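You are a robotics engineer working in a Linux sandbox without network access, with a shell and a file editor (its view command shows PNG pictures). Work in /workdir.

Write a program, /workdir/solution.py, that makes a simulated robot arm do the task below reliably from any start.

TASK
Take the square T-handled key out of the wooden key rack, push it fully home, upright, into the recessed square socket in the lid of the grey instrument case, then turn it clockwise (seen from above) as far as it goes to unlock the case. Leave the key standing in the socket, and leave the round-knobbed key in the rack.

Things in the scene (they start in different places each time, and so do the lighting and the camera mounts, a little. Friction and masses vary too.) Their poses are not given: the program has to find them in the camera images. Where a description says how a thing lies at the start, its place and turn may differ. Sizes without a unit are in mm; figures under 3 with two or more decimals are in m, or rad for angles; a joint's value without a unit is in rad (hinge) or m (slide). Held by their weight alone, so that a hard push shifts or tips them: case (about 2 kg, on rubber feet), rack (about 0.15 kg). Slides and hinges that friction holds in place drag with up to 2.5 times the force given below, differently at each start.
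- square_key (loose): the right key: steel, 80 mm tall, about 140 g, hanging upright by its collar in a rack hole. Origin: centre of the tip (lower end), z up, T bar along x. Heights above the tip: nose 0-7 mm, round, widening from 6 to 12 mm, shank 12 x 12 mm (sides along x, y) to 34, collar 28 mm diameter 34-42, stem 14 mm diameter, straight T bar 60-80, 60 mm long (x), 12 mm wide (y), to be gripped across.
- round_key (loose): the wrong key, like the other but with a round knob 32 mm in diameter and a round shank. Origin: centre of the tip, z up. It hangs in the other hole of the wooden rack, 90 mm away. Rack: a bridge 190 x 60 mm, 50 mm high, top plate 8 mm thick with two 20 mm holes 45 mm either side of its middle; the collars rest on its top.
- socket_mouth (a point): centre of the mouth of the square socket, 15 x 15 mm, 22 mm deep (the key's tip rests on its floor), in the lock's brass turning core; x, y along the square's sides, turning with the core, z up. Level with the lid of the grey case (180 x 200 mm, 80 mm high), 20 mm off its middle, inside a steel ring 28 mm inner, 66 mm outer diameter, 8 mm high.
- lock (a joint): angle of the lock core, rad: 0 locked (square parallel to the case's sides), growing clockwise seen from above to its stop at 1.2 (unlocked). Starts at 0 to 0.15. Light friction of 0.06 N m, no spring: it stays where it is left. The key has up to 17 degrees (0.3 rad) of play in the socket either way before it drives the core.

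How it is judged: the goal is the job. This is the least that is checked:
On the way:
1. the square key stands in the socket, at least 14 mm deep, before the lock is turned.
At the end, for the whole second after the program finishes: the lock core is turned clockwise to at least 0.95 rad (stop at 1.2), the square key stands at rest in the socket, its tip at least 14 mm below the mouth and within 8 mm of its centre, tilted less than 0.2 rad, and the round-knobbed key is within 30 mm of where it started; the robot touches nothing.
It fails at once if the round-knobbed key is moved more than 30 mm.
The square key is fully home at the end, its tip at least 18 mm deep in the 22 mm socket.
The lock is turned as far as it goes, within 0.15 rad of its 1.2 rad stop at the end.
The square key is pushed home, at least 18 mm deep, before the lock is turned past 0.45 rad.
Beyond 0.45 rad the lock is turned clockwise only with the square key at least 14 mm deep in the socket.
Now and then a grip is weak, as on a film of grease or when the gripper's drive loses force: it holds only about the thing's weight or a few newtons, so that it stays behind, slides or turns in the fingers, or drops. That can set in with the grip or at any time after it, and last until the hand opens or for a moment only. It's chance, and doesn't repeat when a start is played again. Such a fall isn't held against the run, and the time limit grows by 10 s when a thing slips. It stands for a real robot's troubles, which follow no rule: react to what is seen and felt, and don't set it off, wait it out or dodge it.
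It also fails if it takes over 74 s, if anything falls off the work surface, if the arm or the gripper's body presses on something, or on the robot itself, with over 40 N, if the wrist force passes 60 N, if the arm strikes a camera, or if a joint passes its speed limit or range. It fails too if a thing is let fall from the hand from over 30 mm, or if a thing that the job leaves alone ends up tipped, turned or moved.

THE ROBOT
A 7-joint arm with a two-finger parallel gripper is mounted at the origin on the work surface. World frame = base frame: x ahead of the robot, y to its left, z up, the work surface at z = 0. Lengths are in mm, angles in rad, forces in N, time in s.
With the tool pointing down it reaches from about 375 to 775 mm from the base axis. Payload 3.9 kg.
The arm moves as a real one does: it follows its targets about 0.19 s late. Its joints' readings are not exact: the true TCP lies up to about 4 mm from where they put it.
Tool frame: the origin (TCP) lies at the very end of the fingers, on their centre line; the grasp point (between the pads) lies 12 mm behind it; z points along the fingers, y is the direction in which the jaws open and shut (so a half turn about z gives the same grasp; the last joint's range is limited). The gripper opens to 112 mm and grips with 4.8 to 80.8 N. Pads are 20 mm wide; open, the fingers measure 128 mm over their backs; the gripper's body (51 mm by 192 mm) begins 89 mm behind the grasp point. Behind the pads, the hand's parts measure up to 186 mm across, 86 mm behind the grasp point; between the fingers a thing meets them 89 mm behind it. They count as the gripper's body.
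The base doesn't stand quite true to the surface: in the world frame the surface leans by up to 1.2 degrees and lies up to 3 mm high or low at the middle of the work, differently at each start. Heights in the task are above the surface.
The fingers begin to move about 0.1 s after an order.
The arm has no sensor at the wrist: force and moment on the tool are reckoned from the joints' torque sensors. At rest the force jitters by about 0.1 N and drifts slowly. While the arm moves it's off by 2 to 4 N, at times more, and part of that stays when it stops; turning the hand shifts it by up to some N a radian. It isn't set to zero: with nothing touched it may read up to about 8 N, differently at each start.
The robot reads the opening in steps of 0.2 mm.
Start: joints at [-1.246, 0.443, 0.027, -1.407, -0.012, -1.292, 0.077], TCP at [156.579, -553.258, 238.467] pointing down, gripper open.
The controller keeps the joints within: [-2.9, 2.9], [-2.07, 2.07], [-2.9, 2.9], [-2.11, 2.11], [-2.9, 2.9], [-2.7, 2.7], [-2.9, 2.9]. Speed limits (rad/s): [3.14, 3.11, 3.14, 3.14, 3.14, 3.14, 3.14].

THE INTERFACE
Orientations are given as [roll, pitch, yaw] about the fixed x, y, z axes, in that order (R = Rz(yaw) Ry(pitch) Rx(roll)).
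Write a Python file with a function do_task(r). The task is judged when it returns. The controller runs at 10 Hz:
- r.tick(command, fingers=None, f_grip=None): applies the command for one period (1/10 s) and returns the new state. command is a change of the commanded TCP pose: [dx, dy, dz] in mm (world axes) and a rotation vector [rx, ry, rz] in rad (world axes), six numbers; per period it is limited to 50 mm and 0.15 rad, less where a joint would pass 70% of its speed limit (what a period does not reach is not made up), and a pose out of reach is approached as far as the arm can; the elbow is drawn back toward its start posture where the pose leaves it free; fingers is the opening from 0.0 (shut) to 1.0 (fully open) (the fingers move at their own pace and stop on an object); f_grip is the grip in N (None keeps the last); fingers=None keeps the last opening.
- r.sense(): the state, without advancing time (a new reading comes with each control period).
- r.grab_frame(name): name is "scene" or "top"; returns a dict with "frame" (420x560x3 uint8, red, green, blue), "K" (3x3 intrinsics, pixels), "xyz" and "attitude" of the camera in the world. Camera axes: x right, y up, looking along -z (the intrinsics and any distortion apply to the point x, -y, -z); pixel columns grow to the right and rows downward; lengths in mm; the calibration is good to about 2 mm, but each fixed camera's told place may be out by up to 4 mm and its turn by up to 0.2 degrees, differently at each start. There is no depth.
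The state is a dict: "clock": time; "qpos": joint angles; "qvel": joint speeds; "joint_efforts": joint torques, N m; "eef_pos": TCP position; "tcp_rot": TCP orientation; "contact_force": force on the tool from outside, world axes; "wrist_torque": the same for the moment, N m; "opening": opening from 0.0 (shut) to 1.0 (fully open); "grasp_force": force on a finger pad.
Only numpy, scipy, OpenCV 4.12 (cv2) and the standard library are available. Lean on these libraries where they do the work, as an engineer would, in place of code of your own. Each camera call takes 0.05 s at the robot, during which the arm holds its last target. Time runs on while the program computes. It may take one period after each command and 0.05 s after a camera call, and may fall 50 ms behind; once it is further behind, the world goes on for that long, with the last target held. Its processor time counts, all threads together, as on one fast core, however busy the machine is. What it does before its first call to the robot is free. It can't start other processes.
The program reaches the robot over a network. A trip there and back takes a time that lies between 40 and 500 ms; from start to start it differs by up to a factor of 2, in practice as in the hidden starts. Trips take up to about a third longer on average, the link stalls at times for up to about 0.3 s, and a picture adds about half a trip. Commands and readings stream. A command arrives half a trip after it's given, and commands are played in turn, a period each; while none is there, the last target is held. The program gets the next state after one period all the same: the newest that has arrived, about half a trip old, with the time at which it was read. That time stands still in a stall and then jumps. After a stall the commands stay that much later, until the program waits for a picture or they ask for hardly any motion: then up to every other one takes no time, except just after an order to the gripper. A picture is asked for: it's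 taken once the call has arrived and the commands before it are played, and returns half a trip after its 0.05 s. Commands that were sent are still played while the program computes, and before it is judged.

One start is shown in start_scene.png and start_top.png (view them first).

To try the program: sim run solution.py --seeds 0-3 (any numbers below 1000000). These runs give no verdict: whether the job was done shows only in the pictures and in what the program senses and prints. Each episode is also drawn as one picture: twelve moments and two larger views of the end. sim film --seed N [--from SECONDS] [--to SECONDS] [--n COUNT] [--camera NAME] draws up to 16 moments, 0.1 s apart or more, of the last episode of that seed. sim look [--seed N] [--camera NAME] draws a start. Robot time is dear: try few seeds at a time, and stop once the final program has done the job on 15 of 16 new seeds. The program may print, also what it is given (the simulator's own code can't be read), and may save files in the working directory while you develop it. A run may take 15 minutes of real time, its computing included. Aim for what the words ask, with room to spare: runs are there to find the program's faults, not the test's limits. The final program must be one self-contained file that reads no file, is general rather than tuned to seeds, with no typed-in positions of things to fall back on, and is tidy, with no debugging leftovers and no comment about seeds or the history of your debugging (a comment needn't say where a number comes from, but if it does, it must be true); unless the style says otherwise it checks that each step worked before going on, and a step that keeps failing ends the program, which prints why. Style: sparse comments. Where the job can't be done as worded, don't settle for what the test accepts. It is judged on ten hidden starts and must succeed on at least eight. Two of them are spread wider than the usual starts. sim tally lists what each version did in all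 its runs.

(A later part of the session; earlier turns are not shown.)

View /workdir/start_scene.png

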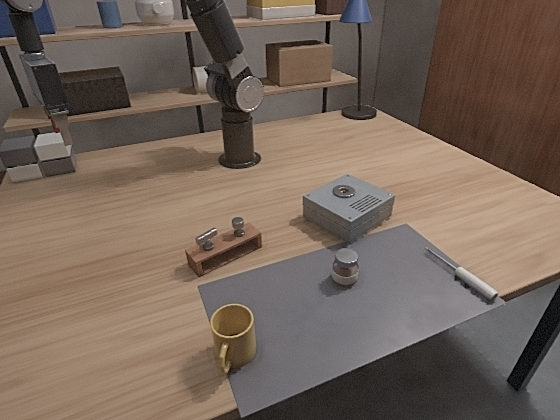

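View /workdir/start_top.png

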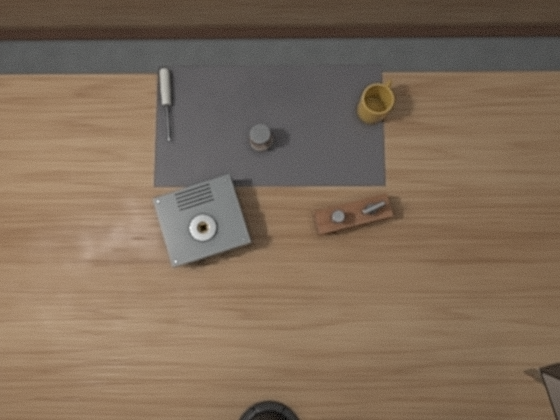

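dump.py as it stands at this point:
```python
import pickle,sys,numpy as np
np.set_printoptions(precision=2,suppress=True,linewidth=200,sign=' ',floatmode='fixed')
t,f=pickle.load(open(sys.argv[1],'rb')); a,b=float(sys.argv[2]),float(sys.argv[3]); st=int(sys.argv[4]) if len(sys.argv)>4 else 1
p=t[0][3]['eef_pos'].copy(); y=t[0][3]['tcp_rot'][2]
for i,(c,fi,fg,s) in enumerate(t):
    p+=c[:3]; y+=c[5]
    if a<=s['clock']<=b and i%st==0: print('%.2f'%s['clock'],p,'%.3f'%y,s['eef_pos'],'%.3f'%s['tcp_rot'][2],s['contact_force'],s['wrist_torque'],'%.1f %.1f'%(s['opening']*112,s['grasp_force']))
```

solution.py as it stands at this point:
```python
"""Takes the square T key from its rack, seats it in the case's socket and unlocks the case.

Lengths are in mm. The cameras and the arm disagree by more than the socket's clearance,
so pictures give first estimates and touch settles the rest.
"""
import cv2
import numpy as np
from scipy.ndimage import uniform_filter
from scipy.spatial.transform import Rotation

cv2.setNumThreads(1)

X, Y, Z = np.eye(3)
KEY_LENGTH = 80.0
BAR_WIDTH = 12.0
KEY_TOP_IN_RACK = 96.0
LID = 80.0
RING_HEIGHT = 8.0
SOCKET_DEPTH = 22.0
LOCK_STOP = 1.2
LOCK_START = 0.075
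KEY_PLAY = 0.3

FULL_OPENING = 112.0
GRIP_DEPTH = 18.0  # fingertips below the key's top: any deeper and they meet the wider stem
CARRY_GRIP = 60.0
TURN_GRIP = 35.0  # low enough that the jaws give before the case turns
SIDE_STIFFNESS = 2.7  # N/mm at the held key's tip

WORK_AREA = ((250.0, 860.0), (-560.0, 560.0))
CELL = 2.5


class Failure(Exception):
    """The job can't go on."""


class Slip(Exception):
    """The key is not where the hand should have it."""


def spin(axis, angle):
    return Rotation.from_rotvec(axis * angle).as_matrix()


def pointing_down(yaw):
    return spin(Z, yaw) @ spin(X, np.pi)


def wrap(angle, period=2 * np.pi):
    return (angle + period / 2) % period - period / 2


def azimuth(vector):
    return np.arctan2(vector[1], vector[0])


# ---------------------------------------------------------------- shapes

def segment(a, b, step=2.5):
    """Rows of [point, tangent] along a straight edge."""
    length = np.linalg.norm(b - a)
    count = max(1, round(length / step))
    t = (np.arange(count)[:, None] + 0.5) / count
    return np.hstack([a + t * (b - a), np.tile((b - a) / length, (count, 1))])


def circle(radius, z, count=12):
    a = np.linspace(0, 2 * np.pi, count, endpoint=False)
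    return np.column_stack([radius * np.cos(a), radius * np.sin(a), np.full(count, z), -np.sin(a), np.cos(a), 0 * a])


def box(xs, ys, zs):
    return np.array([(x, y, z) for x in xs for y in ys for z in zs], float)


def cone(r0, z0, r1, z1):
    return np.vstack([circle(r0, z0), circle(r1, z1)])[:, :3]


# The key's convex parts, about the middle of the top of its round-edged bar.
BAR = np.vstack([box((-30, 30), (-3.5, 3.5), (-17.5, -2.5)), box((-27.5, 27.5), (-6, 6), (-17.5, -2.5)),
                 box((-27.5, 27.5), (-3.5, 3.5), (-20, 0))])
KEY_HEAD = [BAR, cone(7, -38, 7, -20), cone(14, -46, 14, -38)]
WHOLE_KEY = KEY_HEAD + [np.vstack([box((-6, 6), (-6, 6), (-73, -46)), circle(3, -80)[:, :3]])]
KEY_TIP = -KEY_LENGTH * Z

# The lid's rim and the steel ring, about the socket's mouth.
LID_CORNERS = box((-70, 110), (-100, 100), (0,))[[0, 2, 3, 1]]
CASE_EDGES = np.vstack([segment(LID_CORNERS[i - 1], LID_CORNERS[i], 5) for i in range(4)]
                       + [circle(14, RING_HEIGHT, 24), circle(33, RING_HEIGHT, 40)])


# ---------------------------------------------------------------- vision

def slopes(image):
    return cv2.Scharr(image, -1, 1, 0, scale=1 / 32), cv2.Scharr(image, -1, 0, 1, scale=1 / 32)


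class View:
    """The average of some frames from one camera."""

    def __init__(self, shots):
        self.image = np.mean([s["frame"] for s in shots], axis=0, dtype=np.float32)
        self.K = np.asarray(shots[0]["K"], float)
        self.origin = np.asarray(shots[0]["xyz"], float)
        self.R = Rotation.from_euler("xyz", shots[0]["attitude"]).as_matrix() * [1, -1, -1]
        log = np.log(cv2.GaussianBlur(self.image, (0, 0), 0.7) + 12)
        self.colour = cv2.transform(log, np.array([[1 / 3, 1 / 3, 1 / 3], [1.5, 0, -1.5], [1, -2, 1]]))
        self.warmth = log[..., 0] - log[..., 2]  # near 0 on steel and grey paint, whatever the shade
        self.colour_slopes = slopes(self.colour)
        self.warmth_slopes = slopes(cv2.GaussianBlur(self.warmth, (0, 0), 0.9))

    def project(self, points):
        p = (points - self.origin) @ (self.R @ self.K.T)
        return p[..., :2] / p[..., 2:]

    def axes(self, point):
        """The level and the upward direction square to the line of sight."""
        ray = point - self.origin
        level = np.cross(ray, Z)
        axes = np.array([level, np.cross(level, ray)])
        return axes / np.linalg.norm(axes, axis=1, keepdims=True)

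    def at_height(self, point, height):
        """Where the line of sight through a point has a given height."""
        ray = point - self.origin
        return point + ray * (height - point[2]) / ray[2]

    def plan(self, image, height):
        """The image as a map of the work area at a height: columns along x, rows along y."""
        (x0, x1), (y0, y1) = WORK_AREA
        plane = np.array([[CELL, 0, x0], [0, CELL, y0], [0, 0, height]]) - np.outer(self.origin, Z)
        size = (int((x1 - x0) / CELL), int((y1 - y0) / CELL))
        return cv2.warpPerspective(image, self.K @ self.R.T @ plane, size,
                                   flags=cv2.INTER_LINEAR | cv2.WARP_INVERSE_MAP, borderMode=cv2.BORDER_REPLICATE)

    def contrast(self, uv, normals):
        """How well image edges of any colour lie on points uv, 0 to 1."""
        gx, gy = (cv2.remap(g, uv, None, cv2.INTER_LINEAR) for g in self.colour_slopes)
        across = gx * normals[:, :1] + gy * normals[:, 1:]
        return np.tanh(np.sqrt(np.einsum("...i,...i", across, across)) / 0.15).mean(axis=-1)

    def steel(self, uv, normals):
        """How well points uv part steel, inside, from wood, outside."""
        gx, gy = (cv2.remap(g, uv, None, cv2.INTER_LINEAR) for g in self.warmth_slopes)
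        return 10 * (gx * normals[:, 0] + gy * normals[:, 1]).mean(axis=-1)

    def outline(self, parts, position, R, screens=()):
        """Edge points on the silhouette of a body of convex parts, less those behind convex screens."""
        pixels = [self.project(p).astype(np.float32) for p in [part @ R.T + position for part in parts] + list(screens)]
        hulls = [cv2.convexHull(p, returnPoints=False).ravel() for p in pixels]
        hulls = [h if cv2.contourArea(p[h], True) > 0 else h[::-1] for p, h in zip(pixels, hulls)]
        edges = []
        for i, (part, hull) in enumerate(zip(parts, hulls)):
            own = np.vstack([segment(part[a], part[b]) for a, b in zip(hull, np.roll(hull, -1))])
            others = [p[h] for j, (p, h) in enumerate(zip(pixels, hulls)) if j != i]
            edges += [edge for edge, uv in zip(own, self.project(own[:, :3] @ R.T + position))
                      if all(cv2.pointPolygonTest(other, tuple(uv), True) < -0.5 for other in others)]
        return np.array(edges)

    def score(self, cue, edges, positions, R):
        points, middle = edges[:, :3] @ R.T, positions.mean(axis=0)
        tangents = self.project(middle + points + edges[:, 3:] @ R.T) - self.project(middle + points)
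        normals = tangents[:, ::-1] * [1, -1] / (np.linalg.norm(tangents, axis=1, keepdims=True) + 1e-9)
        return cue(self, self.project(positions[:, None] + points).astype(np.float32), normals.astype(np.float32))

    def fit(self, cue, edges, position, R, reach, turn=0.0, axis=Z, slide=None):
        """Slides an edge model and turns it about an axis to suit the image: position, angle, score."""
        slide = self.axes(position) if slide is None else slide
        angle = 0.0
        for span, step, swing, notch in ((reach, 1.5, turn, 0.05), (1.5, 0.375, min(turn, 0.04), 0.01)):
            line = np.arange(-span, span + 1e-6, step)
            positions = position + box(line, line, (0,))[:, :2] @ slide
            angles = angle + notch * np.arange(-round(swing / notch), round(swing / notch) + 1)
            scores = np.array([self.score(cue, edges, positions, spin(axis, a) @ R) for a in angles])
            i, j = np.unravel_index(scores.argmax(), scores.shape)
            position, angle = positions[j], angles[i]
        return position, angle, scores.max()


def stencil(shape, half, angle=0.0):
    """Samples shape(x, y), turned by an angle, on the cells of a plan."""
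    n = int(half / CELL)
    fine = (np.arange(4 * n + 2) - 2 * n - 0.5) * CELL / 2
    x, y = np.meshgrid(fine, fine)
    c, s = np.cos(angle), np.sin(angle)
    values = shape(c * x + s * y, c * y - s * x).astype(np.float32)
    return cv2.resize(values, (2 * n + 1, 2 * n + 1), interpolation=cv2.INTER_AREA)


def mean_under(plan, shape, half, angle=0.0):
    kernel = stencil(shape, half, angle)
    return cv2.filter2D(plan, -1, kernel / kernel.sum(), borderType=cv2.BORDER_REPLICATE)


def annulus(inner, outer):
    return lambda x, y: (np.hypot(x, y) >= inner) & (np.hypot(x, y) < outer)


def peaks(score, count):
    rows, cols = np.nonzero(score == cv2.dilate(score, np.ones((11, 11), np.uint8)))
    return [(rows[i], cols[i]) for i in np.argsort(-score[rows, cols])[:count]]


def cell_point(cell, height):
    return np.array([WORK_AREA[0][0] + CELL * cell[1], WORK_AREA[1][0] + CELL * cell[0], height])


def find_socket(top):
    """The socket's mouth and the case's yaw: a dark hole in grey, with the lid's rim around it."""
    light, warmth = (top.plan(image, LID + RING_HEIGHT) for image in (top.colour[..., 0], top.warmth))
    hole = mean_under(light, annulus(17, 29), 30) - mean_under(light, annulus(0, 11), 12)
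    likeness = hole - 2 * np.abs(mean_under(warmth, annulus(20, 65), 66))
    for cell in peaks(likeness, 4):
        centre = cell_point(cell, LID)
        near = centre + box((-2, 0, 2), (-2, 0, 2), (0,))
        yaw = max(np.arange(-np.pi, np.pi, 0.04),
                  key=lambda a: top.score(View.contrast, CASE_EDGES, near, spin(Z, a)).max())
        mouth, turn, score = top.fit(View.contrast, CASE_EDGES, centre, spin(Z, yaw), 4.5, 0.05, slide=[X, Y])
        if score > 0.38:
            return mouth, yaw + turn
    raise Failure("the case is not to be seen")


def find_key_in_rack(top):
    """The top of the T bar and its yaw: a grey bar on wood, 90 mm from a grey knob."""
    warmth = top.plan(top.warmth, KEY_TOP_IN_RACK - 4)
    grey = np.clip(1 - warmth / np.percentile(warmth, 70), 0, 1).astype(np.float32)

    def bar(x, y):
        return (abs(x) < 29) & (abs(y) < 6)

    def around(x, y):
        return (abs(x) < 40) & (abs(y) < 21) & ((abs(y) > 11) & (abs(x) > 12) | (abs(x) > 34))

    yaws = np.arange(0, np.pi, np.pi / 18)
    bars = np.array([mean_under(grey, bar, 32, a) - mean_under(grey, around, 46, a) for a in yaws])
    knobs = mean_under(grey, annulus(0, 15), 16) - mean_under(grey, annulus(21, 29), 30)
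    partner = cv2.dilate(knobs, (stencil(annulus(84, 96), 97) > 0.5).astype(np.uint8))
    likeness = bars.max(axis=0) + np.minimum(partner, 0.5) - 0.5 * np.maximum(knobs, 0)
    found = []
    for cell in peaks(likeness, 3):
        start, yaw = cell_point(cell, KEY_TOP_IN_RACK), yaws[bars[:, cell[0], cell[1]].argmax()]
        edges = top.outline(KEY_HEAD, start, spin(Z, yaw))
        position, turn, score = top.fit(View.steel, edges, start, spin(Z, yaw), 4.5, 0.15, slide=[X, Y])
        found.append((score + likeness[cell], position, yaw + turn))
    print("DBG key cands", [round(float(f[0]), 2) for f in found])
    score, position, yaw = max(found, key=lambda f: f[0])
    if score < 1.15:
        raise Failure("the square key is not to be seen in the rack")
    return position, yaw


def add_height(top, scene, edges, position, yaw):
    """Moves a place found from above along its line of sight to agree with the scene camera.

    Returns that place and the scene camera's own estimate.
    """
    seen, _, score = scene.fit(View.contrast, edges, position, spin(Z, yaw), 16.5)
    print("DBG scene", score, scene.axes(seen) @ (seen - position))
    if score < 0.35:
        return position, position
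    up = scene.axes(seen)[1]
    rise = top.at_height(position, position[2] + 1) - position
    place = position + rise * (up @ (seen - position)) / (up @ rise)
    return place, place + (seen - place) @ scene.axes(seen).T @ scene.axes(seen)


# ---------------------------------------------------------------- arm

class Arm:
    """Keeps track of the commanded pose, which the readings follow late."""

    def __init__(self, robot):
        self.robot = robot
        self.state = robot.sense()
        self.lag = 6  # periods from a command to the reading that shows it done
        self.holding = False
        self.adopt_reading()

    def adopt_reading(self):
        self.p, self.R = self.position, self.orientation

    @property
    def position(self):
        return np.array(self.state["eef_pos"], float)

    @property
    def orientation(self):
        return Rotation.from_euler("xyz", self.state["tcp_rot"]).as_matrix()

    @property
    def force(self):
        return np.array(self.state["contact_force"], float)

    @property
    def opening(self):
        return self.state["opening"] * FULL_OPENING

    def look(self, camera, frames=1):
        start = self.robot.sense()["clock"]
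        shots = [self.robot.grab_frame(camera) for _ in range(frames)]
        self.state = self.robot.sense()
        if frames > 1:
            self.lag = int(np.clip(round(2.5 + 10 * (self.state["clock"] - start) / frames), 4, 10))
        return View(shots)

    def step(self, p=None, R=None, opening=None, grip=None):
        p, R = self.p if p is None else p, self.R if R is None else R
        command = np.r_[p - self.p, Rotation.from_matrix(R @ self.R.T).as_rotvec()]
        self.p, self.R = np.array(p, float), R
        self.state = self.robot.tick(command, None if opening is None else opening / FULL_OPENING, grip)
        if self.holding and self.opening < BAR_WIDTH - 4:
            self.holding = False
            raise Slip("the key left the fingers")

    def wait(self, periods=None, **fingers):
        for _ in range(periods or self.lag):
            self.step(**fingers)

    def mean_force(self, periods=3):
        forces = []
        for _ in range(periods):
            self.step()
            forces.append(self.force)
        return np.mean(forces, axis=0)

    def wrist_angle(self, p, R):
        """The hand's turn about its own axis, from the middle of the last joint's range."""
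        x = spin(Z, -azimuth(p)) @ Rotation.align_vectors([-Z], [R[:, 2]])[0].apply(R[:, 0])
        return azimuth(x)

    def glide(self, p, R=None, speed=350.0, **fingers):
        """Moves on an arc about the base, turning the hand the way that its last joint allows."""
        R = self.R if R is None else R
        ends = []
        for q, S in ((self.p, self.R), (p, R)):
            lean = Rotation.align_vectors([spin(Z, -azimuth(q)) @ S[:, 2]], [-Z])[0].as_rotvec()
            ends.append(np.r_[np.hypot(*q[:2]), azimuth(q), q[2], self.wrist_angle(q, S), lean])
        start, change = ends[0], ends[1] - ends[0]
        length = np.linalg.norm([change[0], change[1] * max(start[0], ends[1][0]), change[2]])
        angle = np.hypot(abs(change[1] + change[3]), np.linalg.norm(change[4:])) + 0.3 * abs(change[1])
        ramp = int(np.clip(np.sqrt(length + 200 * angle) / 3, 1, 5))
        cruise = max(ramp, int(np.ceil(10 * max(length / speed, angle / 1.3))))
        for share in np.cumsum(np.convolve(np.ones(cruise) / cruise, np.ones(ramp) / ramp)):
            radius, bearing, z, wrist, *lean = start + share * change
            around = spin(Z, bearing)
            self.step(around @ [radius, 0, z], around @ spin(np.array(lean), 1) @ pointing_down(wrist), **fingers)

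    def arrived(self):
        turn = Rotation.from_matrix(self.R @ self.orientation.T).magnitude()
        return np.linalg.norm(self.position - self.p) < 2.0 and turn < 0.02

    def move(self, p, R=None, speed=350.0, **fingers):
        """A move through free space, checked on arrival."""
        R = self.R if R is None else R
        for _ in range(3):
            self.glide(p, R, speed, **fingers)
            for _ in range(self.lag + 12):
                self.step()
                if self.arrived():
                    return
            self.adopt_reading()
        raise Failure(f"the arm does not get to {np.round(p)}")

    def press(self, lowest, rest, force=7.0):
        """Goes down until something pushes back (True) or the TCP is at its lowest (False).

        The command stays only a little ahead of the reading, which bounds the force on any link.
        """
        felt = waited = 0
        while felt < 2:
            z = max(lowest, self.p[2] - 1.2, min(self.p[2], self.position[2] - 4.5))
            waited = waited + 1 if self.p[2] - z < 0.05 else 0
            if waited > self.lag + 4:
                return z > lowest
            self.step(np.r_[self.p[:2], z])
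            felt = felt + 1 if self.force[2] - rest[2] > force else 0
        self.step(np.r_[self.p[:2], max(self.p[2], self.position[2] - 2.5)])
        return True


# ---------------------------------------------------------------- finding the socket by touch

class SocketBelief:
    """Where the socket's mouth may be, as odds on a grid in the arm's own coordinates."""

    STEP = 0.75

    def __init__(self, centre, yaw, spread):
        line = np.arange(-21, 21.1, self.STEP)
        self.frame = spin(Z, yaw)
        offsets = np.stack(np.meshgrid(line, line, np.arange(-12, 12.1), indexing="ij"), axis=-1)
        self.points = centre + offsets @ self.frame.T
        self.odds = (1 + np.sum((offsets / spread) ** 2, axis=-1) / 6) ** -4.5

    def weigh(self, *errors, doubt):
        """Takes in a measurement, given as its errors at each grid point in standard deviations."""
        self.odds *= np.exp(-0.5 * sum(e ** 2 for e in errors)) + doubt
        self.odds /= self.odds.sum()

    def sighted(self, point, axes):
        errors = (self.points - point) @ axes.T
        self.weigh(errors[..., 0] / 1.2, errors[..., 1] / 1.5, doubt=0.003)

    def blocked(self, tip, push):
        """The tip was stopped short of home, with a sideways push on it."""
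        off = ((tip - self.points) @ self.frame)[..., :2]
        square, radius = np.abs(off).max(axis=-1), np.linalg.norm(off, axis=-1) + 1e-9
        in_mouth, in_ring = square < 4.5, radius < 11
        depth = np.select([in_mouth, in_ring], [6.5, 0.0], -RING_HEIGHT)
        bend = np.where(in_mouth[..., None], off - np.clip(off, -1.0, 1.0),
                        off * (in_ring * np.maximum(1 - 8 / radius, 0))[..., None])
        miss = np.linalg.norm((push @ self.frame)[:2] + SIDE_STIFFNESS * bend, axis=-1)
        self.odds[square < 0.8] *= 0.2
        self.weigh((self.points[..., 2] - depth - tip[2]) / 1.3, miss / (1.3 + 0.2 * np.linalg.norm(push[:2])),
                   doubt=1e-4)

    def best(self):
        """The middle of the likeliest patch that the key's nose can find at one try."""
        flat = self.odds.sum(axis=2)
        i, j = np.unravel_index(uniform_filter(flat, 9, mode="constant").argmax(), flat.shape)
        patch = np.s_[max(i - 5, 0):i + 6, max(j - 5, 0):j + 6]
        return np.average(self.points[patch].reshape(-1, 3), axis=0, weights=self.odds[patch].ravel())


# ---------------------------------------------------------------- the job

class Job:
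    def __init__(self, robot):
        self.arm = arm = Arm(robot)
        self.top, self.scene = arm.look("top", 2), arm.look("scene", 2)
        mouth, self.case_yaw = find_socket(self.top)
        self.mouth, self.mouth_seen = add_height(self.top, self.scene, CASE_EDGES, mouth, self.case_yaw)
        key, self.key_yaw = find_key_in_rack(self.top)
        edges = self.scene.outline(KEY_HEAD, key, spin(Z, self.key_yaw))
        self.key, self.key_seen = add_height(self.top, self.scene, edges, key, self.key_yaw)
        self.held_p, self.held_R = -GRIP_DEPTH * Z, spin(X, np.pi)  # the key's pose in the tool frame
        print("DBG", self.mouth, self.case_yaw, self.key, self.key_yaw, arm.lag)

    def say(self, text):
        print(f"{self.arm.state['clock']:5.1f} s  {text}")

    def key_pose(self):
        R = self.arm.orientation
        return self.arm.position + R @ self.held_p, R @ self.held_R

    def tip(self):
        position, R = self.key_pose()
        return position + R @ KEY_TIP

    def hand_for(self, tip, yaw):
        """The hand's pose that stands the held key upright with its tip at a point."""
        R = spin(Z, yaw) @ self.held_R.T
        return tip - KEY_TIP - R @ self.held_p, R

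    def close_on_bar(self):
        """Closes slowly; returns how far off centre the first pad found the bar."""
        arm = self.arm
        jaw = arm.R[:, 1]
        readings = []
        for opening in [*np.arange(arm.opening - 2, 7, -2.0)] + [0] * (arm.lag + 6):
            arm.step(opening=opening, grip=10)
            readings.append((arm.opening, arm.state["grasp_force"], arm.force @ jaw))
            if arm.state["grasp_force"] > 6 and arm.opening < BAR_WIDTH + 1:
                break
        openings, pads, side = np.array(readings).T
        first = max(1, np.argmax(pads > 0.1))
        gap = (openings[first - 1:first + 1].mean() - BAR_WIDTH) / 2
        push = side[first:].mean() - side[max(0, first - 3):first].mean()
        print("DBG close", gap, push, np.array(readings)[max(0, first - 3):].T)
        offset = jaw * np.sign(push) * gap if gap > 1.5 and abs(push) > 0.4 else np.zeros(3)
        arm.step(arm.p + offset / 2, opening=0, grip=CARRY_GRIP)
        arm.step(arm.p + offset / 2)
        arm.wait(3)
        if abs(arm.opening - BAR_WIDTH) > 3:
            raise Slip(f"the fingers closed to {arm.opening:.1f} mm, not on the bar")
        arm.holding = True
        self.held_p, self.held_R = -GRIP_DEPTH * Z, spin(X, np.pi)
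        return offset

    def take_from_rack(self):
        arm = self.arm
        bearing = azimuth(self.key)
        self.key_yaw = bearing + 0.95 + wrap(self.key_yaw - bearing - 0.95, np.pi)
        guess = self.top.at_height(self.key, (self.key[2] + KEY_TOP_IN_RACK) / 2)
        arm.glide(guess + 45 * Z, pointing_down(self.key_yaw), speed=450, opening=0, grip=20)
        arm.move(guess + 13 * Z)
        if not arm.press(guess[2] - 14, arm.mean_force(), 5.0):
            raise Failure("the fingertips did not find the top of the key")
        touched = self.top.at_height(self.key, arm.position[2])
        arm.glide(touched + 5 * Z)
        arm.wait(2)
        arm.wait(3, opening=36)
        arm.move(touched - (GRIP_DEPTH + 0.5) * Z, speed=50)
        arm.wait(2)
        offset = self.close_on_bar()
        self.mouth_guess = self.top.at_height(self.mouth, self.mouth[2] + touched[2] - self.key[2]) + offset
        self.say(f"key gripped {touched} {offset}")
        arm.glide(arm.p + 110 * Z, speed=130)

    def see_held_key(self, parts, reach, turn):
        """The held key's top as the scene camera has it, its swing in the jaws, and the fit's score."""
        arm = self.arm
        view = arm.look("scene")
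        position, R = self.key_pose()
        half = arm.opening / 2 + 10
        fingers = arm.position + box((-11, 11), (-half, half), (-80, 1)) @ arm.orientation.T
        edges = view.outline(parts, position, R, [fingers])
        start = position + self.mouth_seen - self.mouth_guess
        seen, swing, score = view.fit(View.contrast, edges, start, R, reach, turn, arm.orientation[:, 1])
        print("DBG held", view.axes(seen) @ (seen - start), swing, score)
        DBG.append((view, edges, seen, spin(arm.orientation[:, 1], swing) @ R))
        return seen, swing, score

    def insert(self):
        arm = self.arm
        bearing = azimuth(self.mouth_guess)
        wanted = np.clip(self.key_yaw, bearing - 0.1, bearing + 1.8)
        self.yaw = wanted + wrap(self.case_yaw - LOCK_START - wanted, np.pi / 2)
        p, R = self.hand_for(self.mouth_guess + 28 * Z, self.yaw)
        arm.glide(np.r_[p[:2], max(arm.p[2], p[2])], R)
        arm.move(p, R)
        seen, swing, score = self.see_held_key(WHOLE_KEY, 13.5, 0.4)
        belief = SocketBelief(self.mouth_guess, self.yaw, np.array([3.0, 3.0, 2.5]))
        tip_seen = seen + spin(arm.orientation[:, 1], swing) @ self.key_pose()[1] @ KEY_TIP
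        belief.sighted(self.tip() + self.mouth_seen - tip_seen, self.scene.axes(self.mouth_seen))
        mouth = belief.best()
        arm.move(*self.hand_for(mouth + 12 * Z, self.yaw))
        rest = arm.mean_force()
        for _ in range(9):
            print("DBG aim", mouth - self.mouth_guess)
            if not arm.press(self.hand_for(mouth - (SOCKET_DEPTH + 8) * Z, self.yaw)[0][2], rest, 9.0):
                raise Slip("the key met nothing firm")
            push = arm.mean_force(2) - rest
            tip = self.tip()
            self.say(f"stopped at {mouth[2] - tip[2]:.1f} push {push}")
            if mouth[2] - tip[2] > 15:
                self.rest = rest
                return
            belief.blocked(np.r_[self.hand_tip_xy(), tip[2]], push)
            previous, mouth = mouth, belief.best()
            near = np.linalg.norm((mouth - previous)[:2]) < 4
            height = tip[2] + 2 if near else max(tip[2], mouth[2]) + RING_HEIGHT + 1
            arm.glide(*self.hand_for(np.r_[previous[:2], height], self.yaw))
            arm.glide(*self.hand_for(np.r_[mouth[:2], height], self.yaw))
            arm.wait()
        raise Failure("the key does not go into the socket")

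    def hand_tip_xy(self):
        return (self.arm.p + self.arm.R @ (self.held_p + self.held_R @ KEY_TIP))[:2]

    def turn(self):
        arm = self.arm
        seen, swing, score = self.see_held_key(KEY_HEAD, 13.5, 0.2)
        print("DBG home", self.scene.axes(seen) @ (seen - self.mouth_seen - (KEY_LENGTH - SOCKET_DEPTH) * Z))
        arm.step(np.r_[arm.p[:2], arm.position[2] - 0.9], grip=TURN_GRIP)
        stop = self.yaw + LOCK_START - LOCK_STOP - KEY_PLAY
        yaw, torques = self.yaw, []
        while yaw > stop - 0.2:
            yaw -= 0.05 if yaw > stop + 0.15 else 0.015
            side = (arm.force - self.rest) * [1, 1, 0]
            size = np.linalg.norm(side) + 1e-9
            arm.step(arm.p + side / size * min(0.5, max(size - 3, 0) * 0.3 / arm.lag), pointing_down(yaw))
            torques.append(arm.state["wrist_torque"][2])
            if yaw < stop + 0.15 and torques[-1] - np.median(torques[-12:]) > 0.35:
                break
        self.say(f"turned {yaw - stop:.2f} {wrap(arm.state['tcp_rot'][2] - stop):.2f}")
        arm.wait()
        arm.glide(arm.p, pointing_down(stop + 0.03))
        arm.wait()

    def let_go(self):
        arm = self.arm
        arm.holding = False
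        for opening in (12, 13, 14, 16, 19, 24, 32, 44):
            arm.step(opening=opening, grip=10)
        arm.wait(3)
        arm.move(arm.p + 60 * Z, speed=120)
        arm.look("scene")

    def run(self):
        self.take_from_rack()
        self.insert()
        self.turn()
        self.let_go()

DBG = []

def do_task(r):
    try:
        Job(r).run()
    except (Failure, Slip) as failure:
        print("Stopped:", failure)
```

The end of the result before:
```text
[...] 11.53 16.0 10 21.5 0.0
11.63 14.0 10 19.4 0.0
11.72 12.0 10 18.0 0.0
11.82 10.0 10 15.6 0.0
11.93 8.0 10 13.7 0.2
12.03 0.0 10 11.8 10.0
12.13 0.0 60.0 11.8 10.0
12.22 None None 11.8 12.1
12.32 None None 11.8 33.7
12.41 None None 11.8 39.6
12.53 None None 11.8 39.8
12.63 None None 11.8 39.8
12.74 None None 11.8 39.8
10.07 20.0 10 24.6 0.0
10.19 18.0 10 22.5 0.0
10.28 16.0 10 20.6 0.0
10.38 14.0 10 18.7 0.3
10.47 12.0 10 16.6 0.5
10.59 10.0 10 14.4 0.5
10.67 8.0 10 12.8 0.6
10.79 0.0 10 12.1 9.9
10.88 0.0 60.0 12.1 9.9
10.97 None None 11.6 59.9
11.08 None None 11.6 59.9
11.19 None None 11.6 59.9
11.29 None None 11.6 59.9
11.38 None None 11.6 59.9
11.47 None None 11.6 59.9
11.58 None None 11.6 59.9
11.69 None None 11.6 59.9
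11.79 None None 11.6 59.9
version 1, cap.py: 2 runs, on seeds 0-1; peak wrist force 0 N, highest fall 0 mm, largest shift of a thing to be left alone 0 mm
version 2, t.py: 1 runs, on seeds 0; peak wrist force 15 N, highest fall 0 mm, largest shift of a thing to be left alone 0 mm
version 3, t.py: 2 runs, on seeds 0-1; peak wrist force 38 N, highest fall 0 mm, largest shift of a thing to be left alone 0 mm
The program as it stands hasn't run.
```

```bash
cd /workdir; python3 - <<'E'
s=open('solution.py').read()
s=s.replace('''        self.holding = False
        self.adopt_reading()
''','''        self.holding = False
        self.free_readings = []
        self.adopt_reading()
''')
s=s.replace('''    def wrist_angle(''','''    def tool_bias(self):
        """The part of the force reading's error that turns with the hand, from readings in free air."""
        rows = np.vstack([np.hstack([np.eye(3), R]) for R, _ in self.free_readings] + [0.5 * np.eye(6)])
        forces = np.concatenate([force for _, force in self.free_readings] + [np.zeros(6)])
        return np.linalg.lstsq(rows, forces)[0][3:] * [1, 1, 0]

    def wrist_angle(''')
s=s.replace('''pointing_down(wrist), **fingers)
''','''pointing_down(wrist), **fingers)
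            if self.position[2] > 175:
                self.free_readings.append((self.orientation, self.force))
''')
a=s.index("    def turn(self):"); b=s.index("    def let_go")
s=s[:a]+'''    def turn(self):
        arm = self.arm
        seen, swing, score = self.see_held_key(KEY_HEAD, 13.5, 0.2)
        print("DBG home", self.scene.axes(seen) @ (seen - self.mouth_seen - (KEY_LENGTH - SOCKET_DEPTH) * Z))
        bias = arm.tool_bias()
        rest = self.rest - arm.R @ bias
        print("DBG bias", bias)

        def give_way(slack):
            side = (arm.force - rest - arm.orientation @ bias) * [1, 1, 0]
            size = np.linalg.norm(side) + 1e-9
            return arm.p + side / size * min(0.4, max(size - slack, 0) * 0.4 / arm.lag)

        arm.step(np.r_[arm.p[:2], arm.position[2] + 0.8], grip=TURN_GRIP)
        arm.wait(3)
        for _ in range(8):
            arm.step(give_way(1.0))
        stop = self.yaw + LOCK_START - LOCK_STOP - KEY_PLAY
        yaw, torques = self.yaw, []
        while yaw > stop - 0.7:
            yaw -= 0.045 if yaw > stop + 0.1 else 0.02
            arm.step(give_way(2.5), pointing_down(yaw))
            torques.append(arm.state["wrist_torque"][2])
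            if yaw < stop + 0.1 and (torques[-1] - np.median(torques[20:32]) > 0.6 or arm.opening > 15):
                break
        self.say(f"turned {yaw - stop:.2f} {wrap(arm.state['tcp_rot'][2] - stop):.2f} stop {stop}")
        arm.wait()
        arm.look("scene")
        arm.glide(arm.p, pointing_down(stop + 0.03))
        for _ in range(8):
            arm.step(give_way(1.5))

'''+s[b:]
open('solution.py','w').write(s)
E
cat solution.py logw.py > t.py; sim run t.py --seeds 2 | tee out.txt; python3 dump.py $(grep -o '/workdir/data/run.*pkl' out.txt) 19 40 2
```

```text
seed 2: ran (39.71 s, 1.66 s of it while the program computed)
  peaks (forces smoothed over 0.04 s; joint_speed as a share of its limit): {'wrist_N': 31.66, 'joint_speed': 0.33}
  printed:
    DBG scene 0.7235718 [-4.12  4.51]
    DBG key cands [1.49, 1.0, 0.91]
    DBG scene 0.78900373 [0.37 0.75]
    DBG [531.19 275.95  85.37] -0.15159265358979046 [ 605.99 -211.37   96.81] 1.2417304763960306 5
    DBG close 4.418697591436217 -0.7576944142918807 [[25.34 23.44 21.55 20.13 17.76 15.15 13.5  12.55]
     [ 0.    0.    0.    0.45  0.55  0.39  1.4   9.83]
     [-1.83 -1.68 -1.55 -2.85 -2.65 -1.81 -1.61 -3.3 ]]
     12.9 s  key gripped [ 606.36 -211.71   94.64] [-4.18  1.43 -0.  ]
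    DBG held [2.25 0.38] 0.01 0.7856967
    DBG aim [-1.33 -2.11 -0.3 ]
     24.2 s  stopped at 21.9 push [-5.9  -2.84 23.94]
    DBG held [1.87 1.88] 0.04 0.71964324
    DBG home [-0.63  1.36]
    DBG bias [ 1.07 -0.93  0.  ]
     32.8 s  turned -0.71 -0.60 stop -0.08079632679489385
    /workdir/data/run_7132437424.pkl 38.3417
seed 2 drawn, picture: /workdir/pics/film_6_2.png
1 run
19.27 [ 525.89  275.85  151.00] 1.344 [ 525.94  275.56  153.88] 1.344 [-2.40  3.21 -3.00] [-0.09  0.04  0.18] 11.6 60.0
19.48 [ 525.89  275.85  148.96] 1.344 [ 525.92  275.53  153.10] 1.344 [-1.72  3.13 -3.54] [-0.05  0.10  0.18] 11.6 60.0
19.66 [ 525.89  275.85  148.31] 1.344 [ 525.94  275.53  152.03] 1.344 [-2.44  3.09 -3.24] [-0.07  0.05  0.16] 11.6 60.0
19.85 [ 525.89  275.85  146.54] 1.344 [ 525.88  275.49  150.12] 1.344 [-2.31  2.19 -3.67] [-0.02  0.09  0.11] 11.6 60.0
20.07 [ 525.89  275.85  144.96] 1.344 [ 525.93  275.48  148.95] 1.344 [-2.15  2.26 -4.54] [ 0.01  0.15  0.11] 11.6 60.0
20.27 [ 525.89  275.85  143.87] 1.344 [ 525.92  275.51  147.51] 1.344 [-2.63  2.33 -5.09] [ 0.01  0.18  0.10] 11.6 60.0
20.48 [ 525.89  275.85  142.25] 1.344 [ 525.89  275.47  145.83] 1.344 [-2.09  1.67 -4.84] [ 0.03  0.19  0.07] 11.6 60.0
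20.67 [ 525.89  275.85  140.78] 1.344 [ 525.92  275.49  144.69] 1.344 [-2.05  1.58 -4.86] [ 0.04  0.17  0.07] 11.6 60.0
20.85 [ 525.89  275.85  139.43] 1.344 [ 525.90  275.48  143.27] 1.344 [-2.43  1.18 -4.88] [ 0.05  0.17  0.03] 11.6 60.0
21.07 [ 525.89  275.85  137.77] 1.344 [ 525.89  275.49  141.64] 1.344 [-2.33  2.73 -4.85] [-0.00  0.17  0.13] 11.6 60.0
21.27 [ 525.89  275.85  136.51] 1.344 [ 525.90  275.51  140.33] 1.344 [-2.59  2.34 -4.48] [-0.01  0.14  0.10] 11.6 60.0
21.47 [ 525.89  275.85  135.09] 1.344 [ 525.89  275.50  138.78] 1.344 [-2.27  2.23 -4.63] [ 0.00  0.16  0.10] 11.6 60.0
21.67 [ 525.89  275.85  133.54] 1.344 [ 525.91  275.49  137.38] 1.344 [-2.05  1.84 -3.72] [-0.00  0.13  0.08] 11.6 60.0
21.87 [ 525.89  275.85  132.38] 1.344 [ 525.89  275.51  135.98] 1.344 [-1.79  0.85 -4.28] [ 0.04  0.15  0.02] 11.6 60.0
22.04 [ 525.89  275.85  130.84] 1.344 [ 525.89  275.50  134.65] 1.344 [-1.73 -0.06 -4.57] [ 0.09  0.17 -0.05] 11.6 60.0
22.23 [ 525.89  275.85  129.28] 1.344 [ 525.91  275.46  133.37] 1.344 [-1.36  1.07 -3.71] [ 0.03  0.13  0.04] 11.6 60.0
22.46 [ 525.89  275.85  127.87] 1.344 [ 525.90  275.49  131.80] 1.344 [-1.82 -0.27 -3.79] [ 0.08  0.12 -0.06] 11.6 60.0
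22.67 [ 525.89  275.85  126.44] 1.344 [ 525.90  275.49  130.29] 1.344 [-2.27 -0.50 -4.45] [ 0.11  0.15 -0.10] 11.6 60.0
22.86 [ 525.89  275.85  125.17] 1.344 [ 525.90  275.51  128.92] 1.344 [-2.16  0.09 -3.85] [ 0.08  0.12 -0.05] 11.6 60.0
23.07 [ 525.89  275.85  123.63] 1.344 [ 525.90  275.49  127.38] 1.344 [-2.45  0.28 -2.77] [ 0.04  0.02 -0.05] 11.6 60.0
23.24 [ 525.89  275.85  122.25] 1.344 [ 525.91  275.49  126.17] 1.344 [-2.72  0.42 -2.55] [ 0.03 -0.00 -0.04] 11.6 60.0
23.43 [ 525.89  275.85  120.89] 1.344 [ 525.93  275.48  124.83] 1.344 [-3.17  0.50 -2.52] [ 0.01 -0.04 -0.05] 11.6 60.0
23.65 [ 525.89  275.85  119.37] 1.344 [ 526.00  275.45  123.60] 1.344 [-4.14  0.73  2.73] [ 0.02  0.22 -0.03] 11.6 60.0
23.87 [ 525.89  275.85  119.02] 1.344 [ 526.21  275.52  123.33] 1.344 [-6.12  0.05 12.53] [-0.05  0.75 -0.05] 11.6 60.0
24.07 [ 525.89  275.85  120.73] 1.344 [ 526.34  275.50  123.10] 1.344 [-7.38  0.02 20.26] [-0.22  1.15 -0.01] 11.6 60.1
24.24 [ 525.89  275.85  120.73] 1.344 [ 526.41  275.55  123.02] 1.344 [-7.72  0.09 22.53] [-0.25  1.33  0.01] 11.6 60.1
24.92 [ 525.89  275.85  123.81] 1.344 [ 526.35  275.53  123.05] 1.344 [-7.42 -0.13 21.84] [-0.20  1.23 -0.02] 11.8 35.1
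25.06 [ 525.89  275.85  123.81] 1.344 [ 526.32  275.51  123.01] 1.344 [-7.33 -0.18 21.85] [-0.20  1.22 -0.02] 11.8 35.1
25.32 [ 525.24  275.50  123.81] 1.344 [ 526.18  275.38  123.03] 1.344 [-5.73  0.82 20.35] [ 0.06  0.86 -0.01] 11.8 35.0
25.53 [ 524.74  275.25  123.81] 1.344 [ 526.14  275.41  123.04] 1.345 [-5.61  0.72 20.63] [ 0.08  0.79 -0.02] 11.8 35.0
25.73 [ 524.27  274.99  123.81] 1.344 [ 526.06  275.37  123.06] 1.344 [-5.00  0.92 19.27] [ 0.14  0.63 -0.02] 11.8 35.0
25.93 [ 523.91  274.75  123.81] 1.344 [ 526.01  275.40  123.09] 1.344 [-4.22  0.74 18.81] [ 0.13  0.51 -0.03] 11.8 35.0
26.13 [ 523.83  274.68  123.81] 1.254 [ 525.96  275.38  123.08] 1.344 [-3.83  0.87 18.23] [ 0.16  0.43 -0.02] 11.8 35.0
26.31 [ 523.78  274.63  123.81] 1.164 [ 525.83  275.33  123.14] 1.339 [-3.20  0.73 14.80] [ 0.29  0.20 -0.06] 11.8 35.0
26.53 [ 523.78  274.62  123.81] 1.074 [ 525.03  275.15  123.58] 1.264 [ 1.00  1.80 -0.78] [ 0.87 -0.94 -0.11] 11.8 35.0
26.74 [ 523.80  274.61  123.81] 0.984 [ 524.18  275.37  123.62] 1.183 [ 2.69  3.08 -0.00] [ 1.48 -1.44 -0.17] 11.8 35.0
26.93 [ 524.08  274.67  123.81] 0.894 [ 524.27  275.63  123.62] 1.105 [ 3.43  5.20  0.30] [ 1.48 -1.58 -0.04] 11.8 35.0
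27.13 [ 524.44  274.90  123.81] 0.804 [ 524.20  276.06  123.59] 1.017 [ 1.62  5.74  0.16] [ 1.59 -0.92 -0.00] 11.8 35.0
27.32 [ 524.58  275.05  123.81] 0.714 [ 524.22  276.42  123.52] 0.931 [-1.78  5.85  3.33] [ 1.36 -0.20  0.08] 11.8 35.0
27.53 [ 524.57  275.08  123.81] 0.624 [ 524.24  276.58  123.50] 0.838 [-1.86  4.42  4.82] [ 1.33  0.17  0.08] 11.8 35.0
27.73 [ 524.57  275.08  123.81] 0.534 [ 524.19  276.70  123.49] 0.748 [-1.82  6.90  5.06] [ 1.27  0.34  0.20] 11.8 35.0
27.93 [ 524.50  275.24  123.81] 0.444 [ 524.09  276.86  123.48] 0.658 [-2.76  6.08  4.78] [ 1.37  0.37  0.11] 11.8 35.0
28.11 [ 524.44  275.45  123.81] 0.354 [ 524.00  276.94  123.45] 0.579 [-1.42  6.61  4.82] [ 1.44  0.49  0.21] 11.8 35.0
28.34 [ 524.36  275.63  123.81] 0.264 [ 523.91  277.10  123.45] 0.474 [-2.09  6.05  5.07] [ 1.48  0.47  0.14] 11.8 35.1
28.53 [ 524.30  275.76  123.81] 0.174 [ 523.85  277.27  123.46] 0.388 [-1.39  5.02  4.88] [ 1.54  0.47  0.15] 11.8 35.1
28.73 [ 524.30  275.77  123.81] 0.084 [ 523.80  277.44  123.47] 0.298 [-0.27  4.96  5.25] [ 1.53  0.50  0.23] 11.8 35.1
28.93 [ 524.29  275.79  123.81] -0.006 [ 523.73  277.62  123.46] 0.208 [-1.37  6.73  5.16] [ 1.48  0.43  0.17] 11.8 35.1
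29.13 [ 524.21  275.99  123.81] -0.046 [ 523.70  277.76  123.45] 0.118 [-1.20  4.79  5.06] [ 1.65  0.44  0.18] 11.8 35.1
29.34 [ 524.17  276.02  123.81] -0.086 [ 523.69  277.92  123.45] 0.028 [-2.71  6.38  4.66] [ 1.72  0.38  0.04] 11.8 35.1
29.54 [ 523.96  276.30  123.81] -0.126 [ 523.70  278.00  123.46] -0.028 [-2.99  5.99  5.74] [ 1.74  0.35  0.02] 11.8 35.1
29.69 [ 523.74  276.55  123.81] -0.166 [ 523.69  278.01  123.48] -0.062 [-2.02  6.29  5.48] [ 1.86  0.36  0.10] 11.8 35.1
29.93 [ 523.57  276.82  123.81] -0.206 [ 523.59  278.37  123.42] -0.113 [-2.21  3.45  7.21] [ 1.24  0.04  0.01] 11.8 35.0
30.12 [ 523.57  276.82  123.81] -0.246 [ 523.61  278.66  123.37] -0.148 [-1.23  1.74 11.22] [ 0.75  0.22  0.13] 11.8 35.0
30.32 [ 523.57  276.82  123.81] -0.286 [ 523.56  278.99  123.26] -0.188 [-1.76  1.12 15.56] [ 0.29  0.21  0.12] 11.8 35.0
30.53 [ 523.57  276.82  123.81] -0.326 [ 523.66  278.98  123.08] -0.230 [-2.52  0.99 20.72] [ 0.47  0.43  0.21] 11.8 35.0
30.63 [ 523.43  276.77  123.81] -0.366 [ 523.68  279.06  123.03] -0.249 [-3.24  0.91 23.85] [ 0.48  0.53  0.25] 11.8 35.1
30.93 [ 523.26  276.70  123.81] -0.406 [ 523.78  279.21  122.95] -0.309 [-2.78  0.12 24.55] [ 0.43  0.64  0.37] 11.8 35.1
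31.10 [ 523.06  276.57  123.81] -0.446 [ 523.91  279.27  122.97] -0.337 [-2.90  0.31 24.07] [ 0.35  0.77  0.33] 11.8 35.1
31.32 [ 522.85  276.44  123.81] -0.486 [ 523.98  279.38  122.99] -0.376 [-3.46  0.56 21.12] [ 0.23  1.03  0.28] 11.8 35.1
31.54 [ 522.61  276.35  123.81] -0.526 [ 523.92  279.38  122.99] -0.419 [-2.25  1.37 18.35] [ 0.31  0.60  0.43] 11.8 35.1
31.74 [ 522.60  276.34  123.81] -0.566 [ 523.81  279.39  123.03] -0.459 [-0.05  2.49 18.41] [ 0.50  0.14  0.34] 11.8 35.1
31.94 [ 522.60  276.34  123.81] -0.606 [ 523.68  279.33  123.04] -0.499 [  0.50   3.47  16.79] [ 0.71 -0.47  0.17] 11.8 35.1
32.12 [ 522.60  276.34  123.81] -0.646 [ 523.60  279.40  123.04] -0.533 [  1.56   3.28  14.41] [ 0.92 -0.79  0.39] 11.8 35.2
32.33 [ 522.60  276.34  123.81] -0.686 [ 523.60  279.43  123.02] -0.578 [  2.09   3.18  15.17] [ 0.98 -0.67  0.15] 11.8 35.0
32.48 [ 522.60  276.34  123.81] -0.726 [ 523.59  279.49  123.04] -0.605 [  0.23   2.67  15.80] [ 0.93 -0.85  0.21] 11.8 35.1
32.74 [ 522.60  276.34  123.81] -0.766 [ 523.69  279.54  123.05] -0.660 [  1.13   2.59  16.18] [ 0.93 -0.81  0.00] 11.8 35.0
32.93 [ 522.60  276.34  123.81] -0.786 [ 523.70  279.56  123.07] -0.697 [  2.35   3.25  15.76] [ 0.95 -0.87  0.25] 11.8 35.1
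33.13 [ 522.60  276.34  123.81] -0.786 [ 523.77  279.67  123.06] -0.738 [  1.76   2.70  15.50] [ 0.92 -0.97  0.04] 11.8 35.0
33.34 [ 522.60  276.34  123.81] -0.786 [ 523.87  279.68  123.08] -0.773 [  1.45   2.60  16.57] [ 0.97 -0.83  0.04] 11.8 35.0
34.08 [ 522.60  276.34  123.81] -0.694 [ 523.84  279.69  123.09] -0.783 [  1.46   2.44  15.95] [ 0.99 -0.91  0.09] 11.8 35.0
34.27 [ 522.60  276.34  123.81] -0.480 [ 523.87  279.67  123.10] -0.767 [  2.13   2.13  16.57] [ 1.06 -0.84 -0.01] 11.8 35.0
34.47 [ 522.60  276.34  123.81] -0.235 [ 523.81  279.51  123.09] -0.658 [  3.06   2.02  16.60] [ 1.01 -0.77 -0.04] 11.8 35.0
34.67 [ 522.60  276.34  123.81] -0.081 [ 523.64  279.24  123.10] -0.451 [  0.96   3.06  17.20] [ 0.75 -0.75 -0.23] 11.8 35.0
34.87 [ 522.60  276.34  123.81] -0.051 [ 523.52  278.90  123.08] -0.231 [  1.34   0.60  19.03] [ 0.51 -0.63 -0.15] 11.8 35.0
35.08 [ 522.62  276.31  123.81] -0.051 [ 523.51  278.62  123.10] -0.093 [  0.76   0.69  18.20] [ 0.46 -0.62 -0.19] 11.8 35.0
35.27 [ 522.63  276.28  123.81] -0.051 [ 523.54  278.57  123.12] -0.059 [  1.60   1.91  18.48] [ 0.43 -0.54 -0.12] 11.8 35.0
35.48 [ 522.69  276.25  123.81] -0.051 [ 523.53  278.57  123.11] -0.052 [  1.63   1.23  18.11] [ 0.44 -0.55 -0.13] 11.8 35.0
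35.67 [ 522.72  276.23  123.81] -0.051 [ 523.55  278.49  123.11] -0.049 [  1.73   2.57  17.44] [ 0.77 -0.40 -0.06] 11.8 35.0
35.87 [ 522.72  276.23  123.81] -0.051 [ 523.47  277.86  122.98] -0.050 [ 0.72  5.04  9.44] [ 1.17  0.11 -0.01] 12.1 10.1
36.09 [ 522.72  276.23  123.81] -0.051 [ 523.10  276.99  122.80] -0.050 [ 0.56  3.51 -1.57] [ 0.62 -0.08 -0.00] 13.3 1.2
36.26 [ 522.72  276.23  123.81] -0.051 [ 523.24  276.11  122.93] -0.051 [-0.25  2.80 -3.12] [ 0.43 -0.03 -0.03] 15.6 0.6
36.47 [ 522.72  276.23  123.81] -0.051 [ 523.08  275.60  123.01] -0.051 [-0.87  1.80 -2.58] [ 0.16 -0.09 -0.11] 23.0 0.0
36.68 [ 522.72  276.23  123.81] -0.051 [ 522.17  275.37  123.07] -0.051 [-0.75  0.97 -2.81] [ 0.18 -0.06 -0.08] 40.3 0.0
36.87 [ 522.72  276.23  141.81] -0.051 [ 521.78  275.22  123.11] -0.051 [-0.06  1.08 -3.04] [ 0.20 -0.04 -0.02] 43.8 0.0
37.05 [ 522.72  276.23  165.81] -0.051 [ 520.66  274.62  123.90] -0.051 [-0.37  1.25 -3.04] [ 0.12 -0.01 -0.03] 44.0 0.0
37.27 [ 522.72  276.23  183.81] -0.051 [ 522.22  275.49  144.06] -0.051 [ 0.18  3.58 -2.62] [ 0.06 -0.03 -0.04] 44.0 0.0
37.47 [ 522.72  276.23  183.81] -0.051 [ 522.92  275.66  167.29] -0.051 [ 0.17  1.86 -2.85] [ 0.16 -0.02 -0.01] 44.0 0.0
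37.59 [ 522.72  276.23  183.81] -0.051 [ 523.21  275.71  178.84] -0.051 [ 0.26 -0.61 -0.42] [ 0.11 -0.01  0.02] 44.0 0.0
37.88 [ 522.72  276.23  183.81] -0.051 [ 522.70  275.69  183.98] -0.051 [ 0.87  0.10 -1.59] [ 0.13  0.01  0.08] 44.0 0.0
```

View /workdir/pics/film_6_2.png

```bash
cd /workdir; sim tally | tail -2; python3 - <<'E'
import pickle,cv2,numpy as np
t,f=pickle.load(open('/workdir/data/run_7132437424.pkl','rb'))
ims=[cv2.resize(x[2]['frame'][135:235,315:435,::-1],None,fx=4,fy=4,interpolation=cv2.INTER_CUBIC) for x in [f[2]]+f[5:]]
cv2.imwrite('o.png',np.hstack(ims))
for c,fi,fg,s in t:
    if 26<s['clock']<35.5: print('%.2f %.2f %.2f'%(s['tcp_rot'][2],s['joint_efforts'][6],s['wrist_torque'][2]),end=' | ')
E
```

View /workdir/o.png

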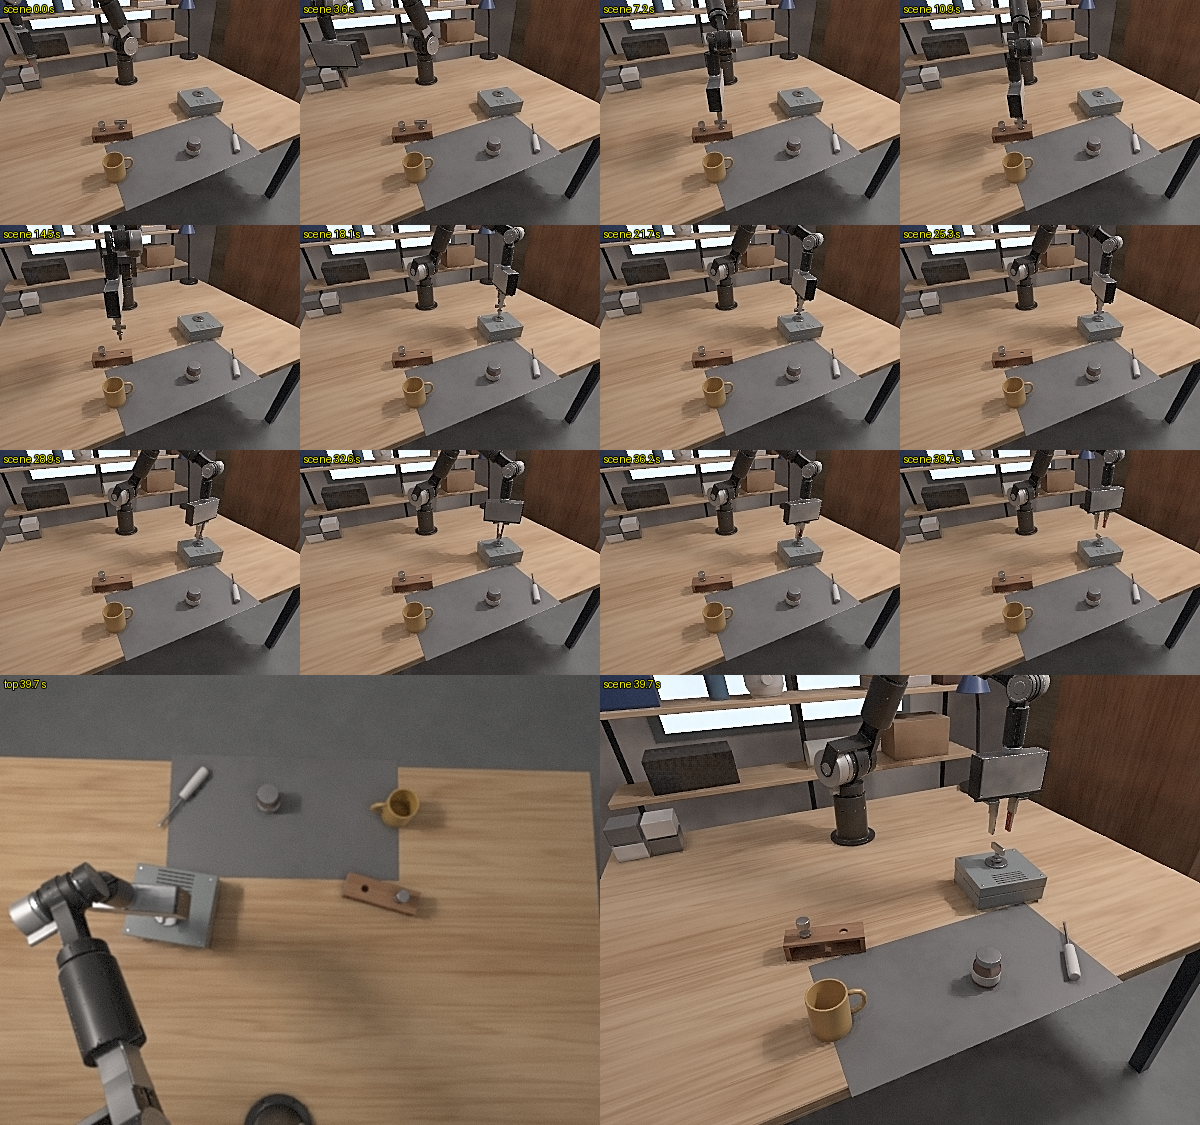

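```text
version 4, t.py: 1 runs, on seeds 2; peak wrist force 32 N, highest fall 0 mm, largest shift of a thing to be left alone 1 mm
The program as it stands hasn't run.
1.34 -0.50 -0.01 | 1.34 -0.55 -0.02 | 1.34 -0.33 -0.03 | 1.34 0.49 -0.06 | 1.32 0.55 -0.05 | 1.26 0.48 -0.11 | 1.23 0.33 -0.22 | 1.18 0.42 -0.17 | 1.16 0.51 -0.07 | 1.11 0.53 -0.04 | 1.08 0.60 0.03 | 1.02 0.60 -0.00 | 0.97 0.68 0.09 | 0.93 0.68 0.08 | 0.89 0.64 0.02 | 0.84 0.68 0.08 | 0.79 0.71 0.11 | 0.75 0.76 0.20 | 0.70 0.61 0.06 | 0.66 0.68 0.11 | 0.61 0.83 0.24 | 0.58 0.80 0.21 | 0.52 0.70 0.11 | 0.47 0.72 0.14 | 0.47 0.74 0.13 | 0.39 0.75 0.15 | 0.34 0.82 0.22 | 0.30 0.84 0.23 | 0.25 0.79 0.20 | 0.21 0.80 0.17 | 0.17 0.68 0.10 | 0.12 0.77 0.18 | 0.07 0.67 0.07 | 0.03 0.59 0.04 | 0.00 0.54 0.01 | -0.03 0.57 0.02 | -0.05 0.57 0.04 | -0.06 0.62 0.10 | -0.09 0.62 0.05 | -0.11 0.57 0.01 | -0.13 0.61 0.03 | -0.15 0.70 0.13 | -0.17 0.63 0.09 | -0.19 0.70 0.12 | -0.21 0.76 0.19 | -0.23 0.76 0.21 | -0.25 0.78 0.22 | -0.25 0.80 0.25 | -0.25 0.80 0.25 | -0.31 0.92 0.37 | -0.32 1.02 0.45 | -0.34 0.89 0.33 | -0.36 1.03 0.45 | -0.38 0.83 0.28 | -0.40 0.94 0.35 | -0.42 0.99 0.43 | -0.43 0.75 0.20 | -0.46 0.92 0.34 | -0.47 0.98 0.40 | -0.50 0.70 0.17 | -0.52 0.85 0.27 | -0.53 0.94 0.39 | -0.56 0.49 -0.06 | -0.58 0.69 0.15 | -0.60 0.76 0.21 | -0.61 0.77 0.21 | -0.64 0.92 0.35 | -0.66 0.55 0.00 | -0.68 0.67 0.14 | -0.70 0.79 0.25 | -0.71 0.65 0.01 | -0.74 0.54 0.04 | -0.75 0.73 0.16 | -0.77 0.52 0.04 | -0.78 0.57 0.06 | -0.78 0.58 0.09 | -0.78 -0.46 0.08 | -0.77 -0.60 -0.01 | -0.72 -0.83 -0.17 | -0.66 -0.76 -0.04 | -0.58 -0.84 -0.13 | -0.45 -0.95 -0.23 | -0.33 -0.98 -0.26 | -0.23 -0.79 -0.15 | -0.14 -0.82 -0.21 | -0.09 -0.74 -0.19 | -0.07 -0.71 -0.21 | -0.06 -0.66 -0.12 | -0.05 -0.62 -0.10 | -0.05 -0.62 -0.13 |
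```

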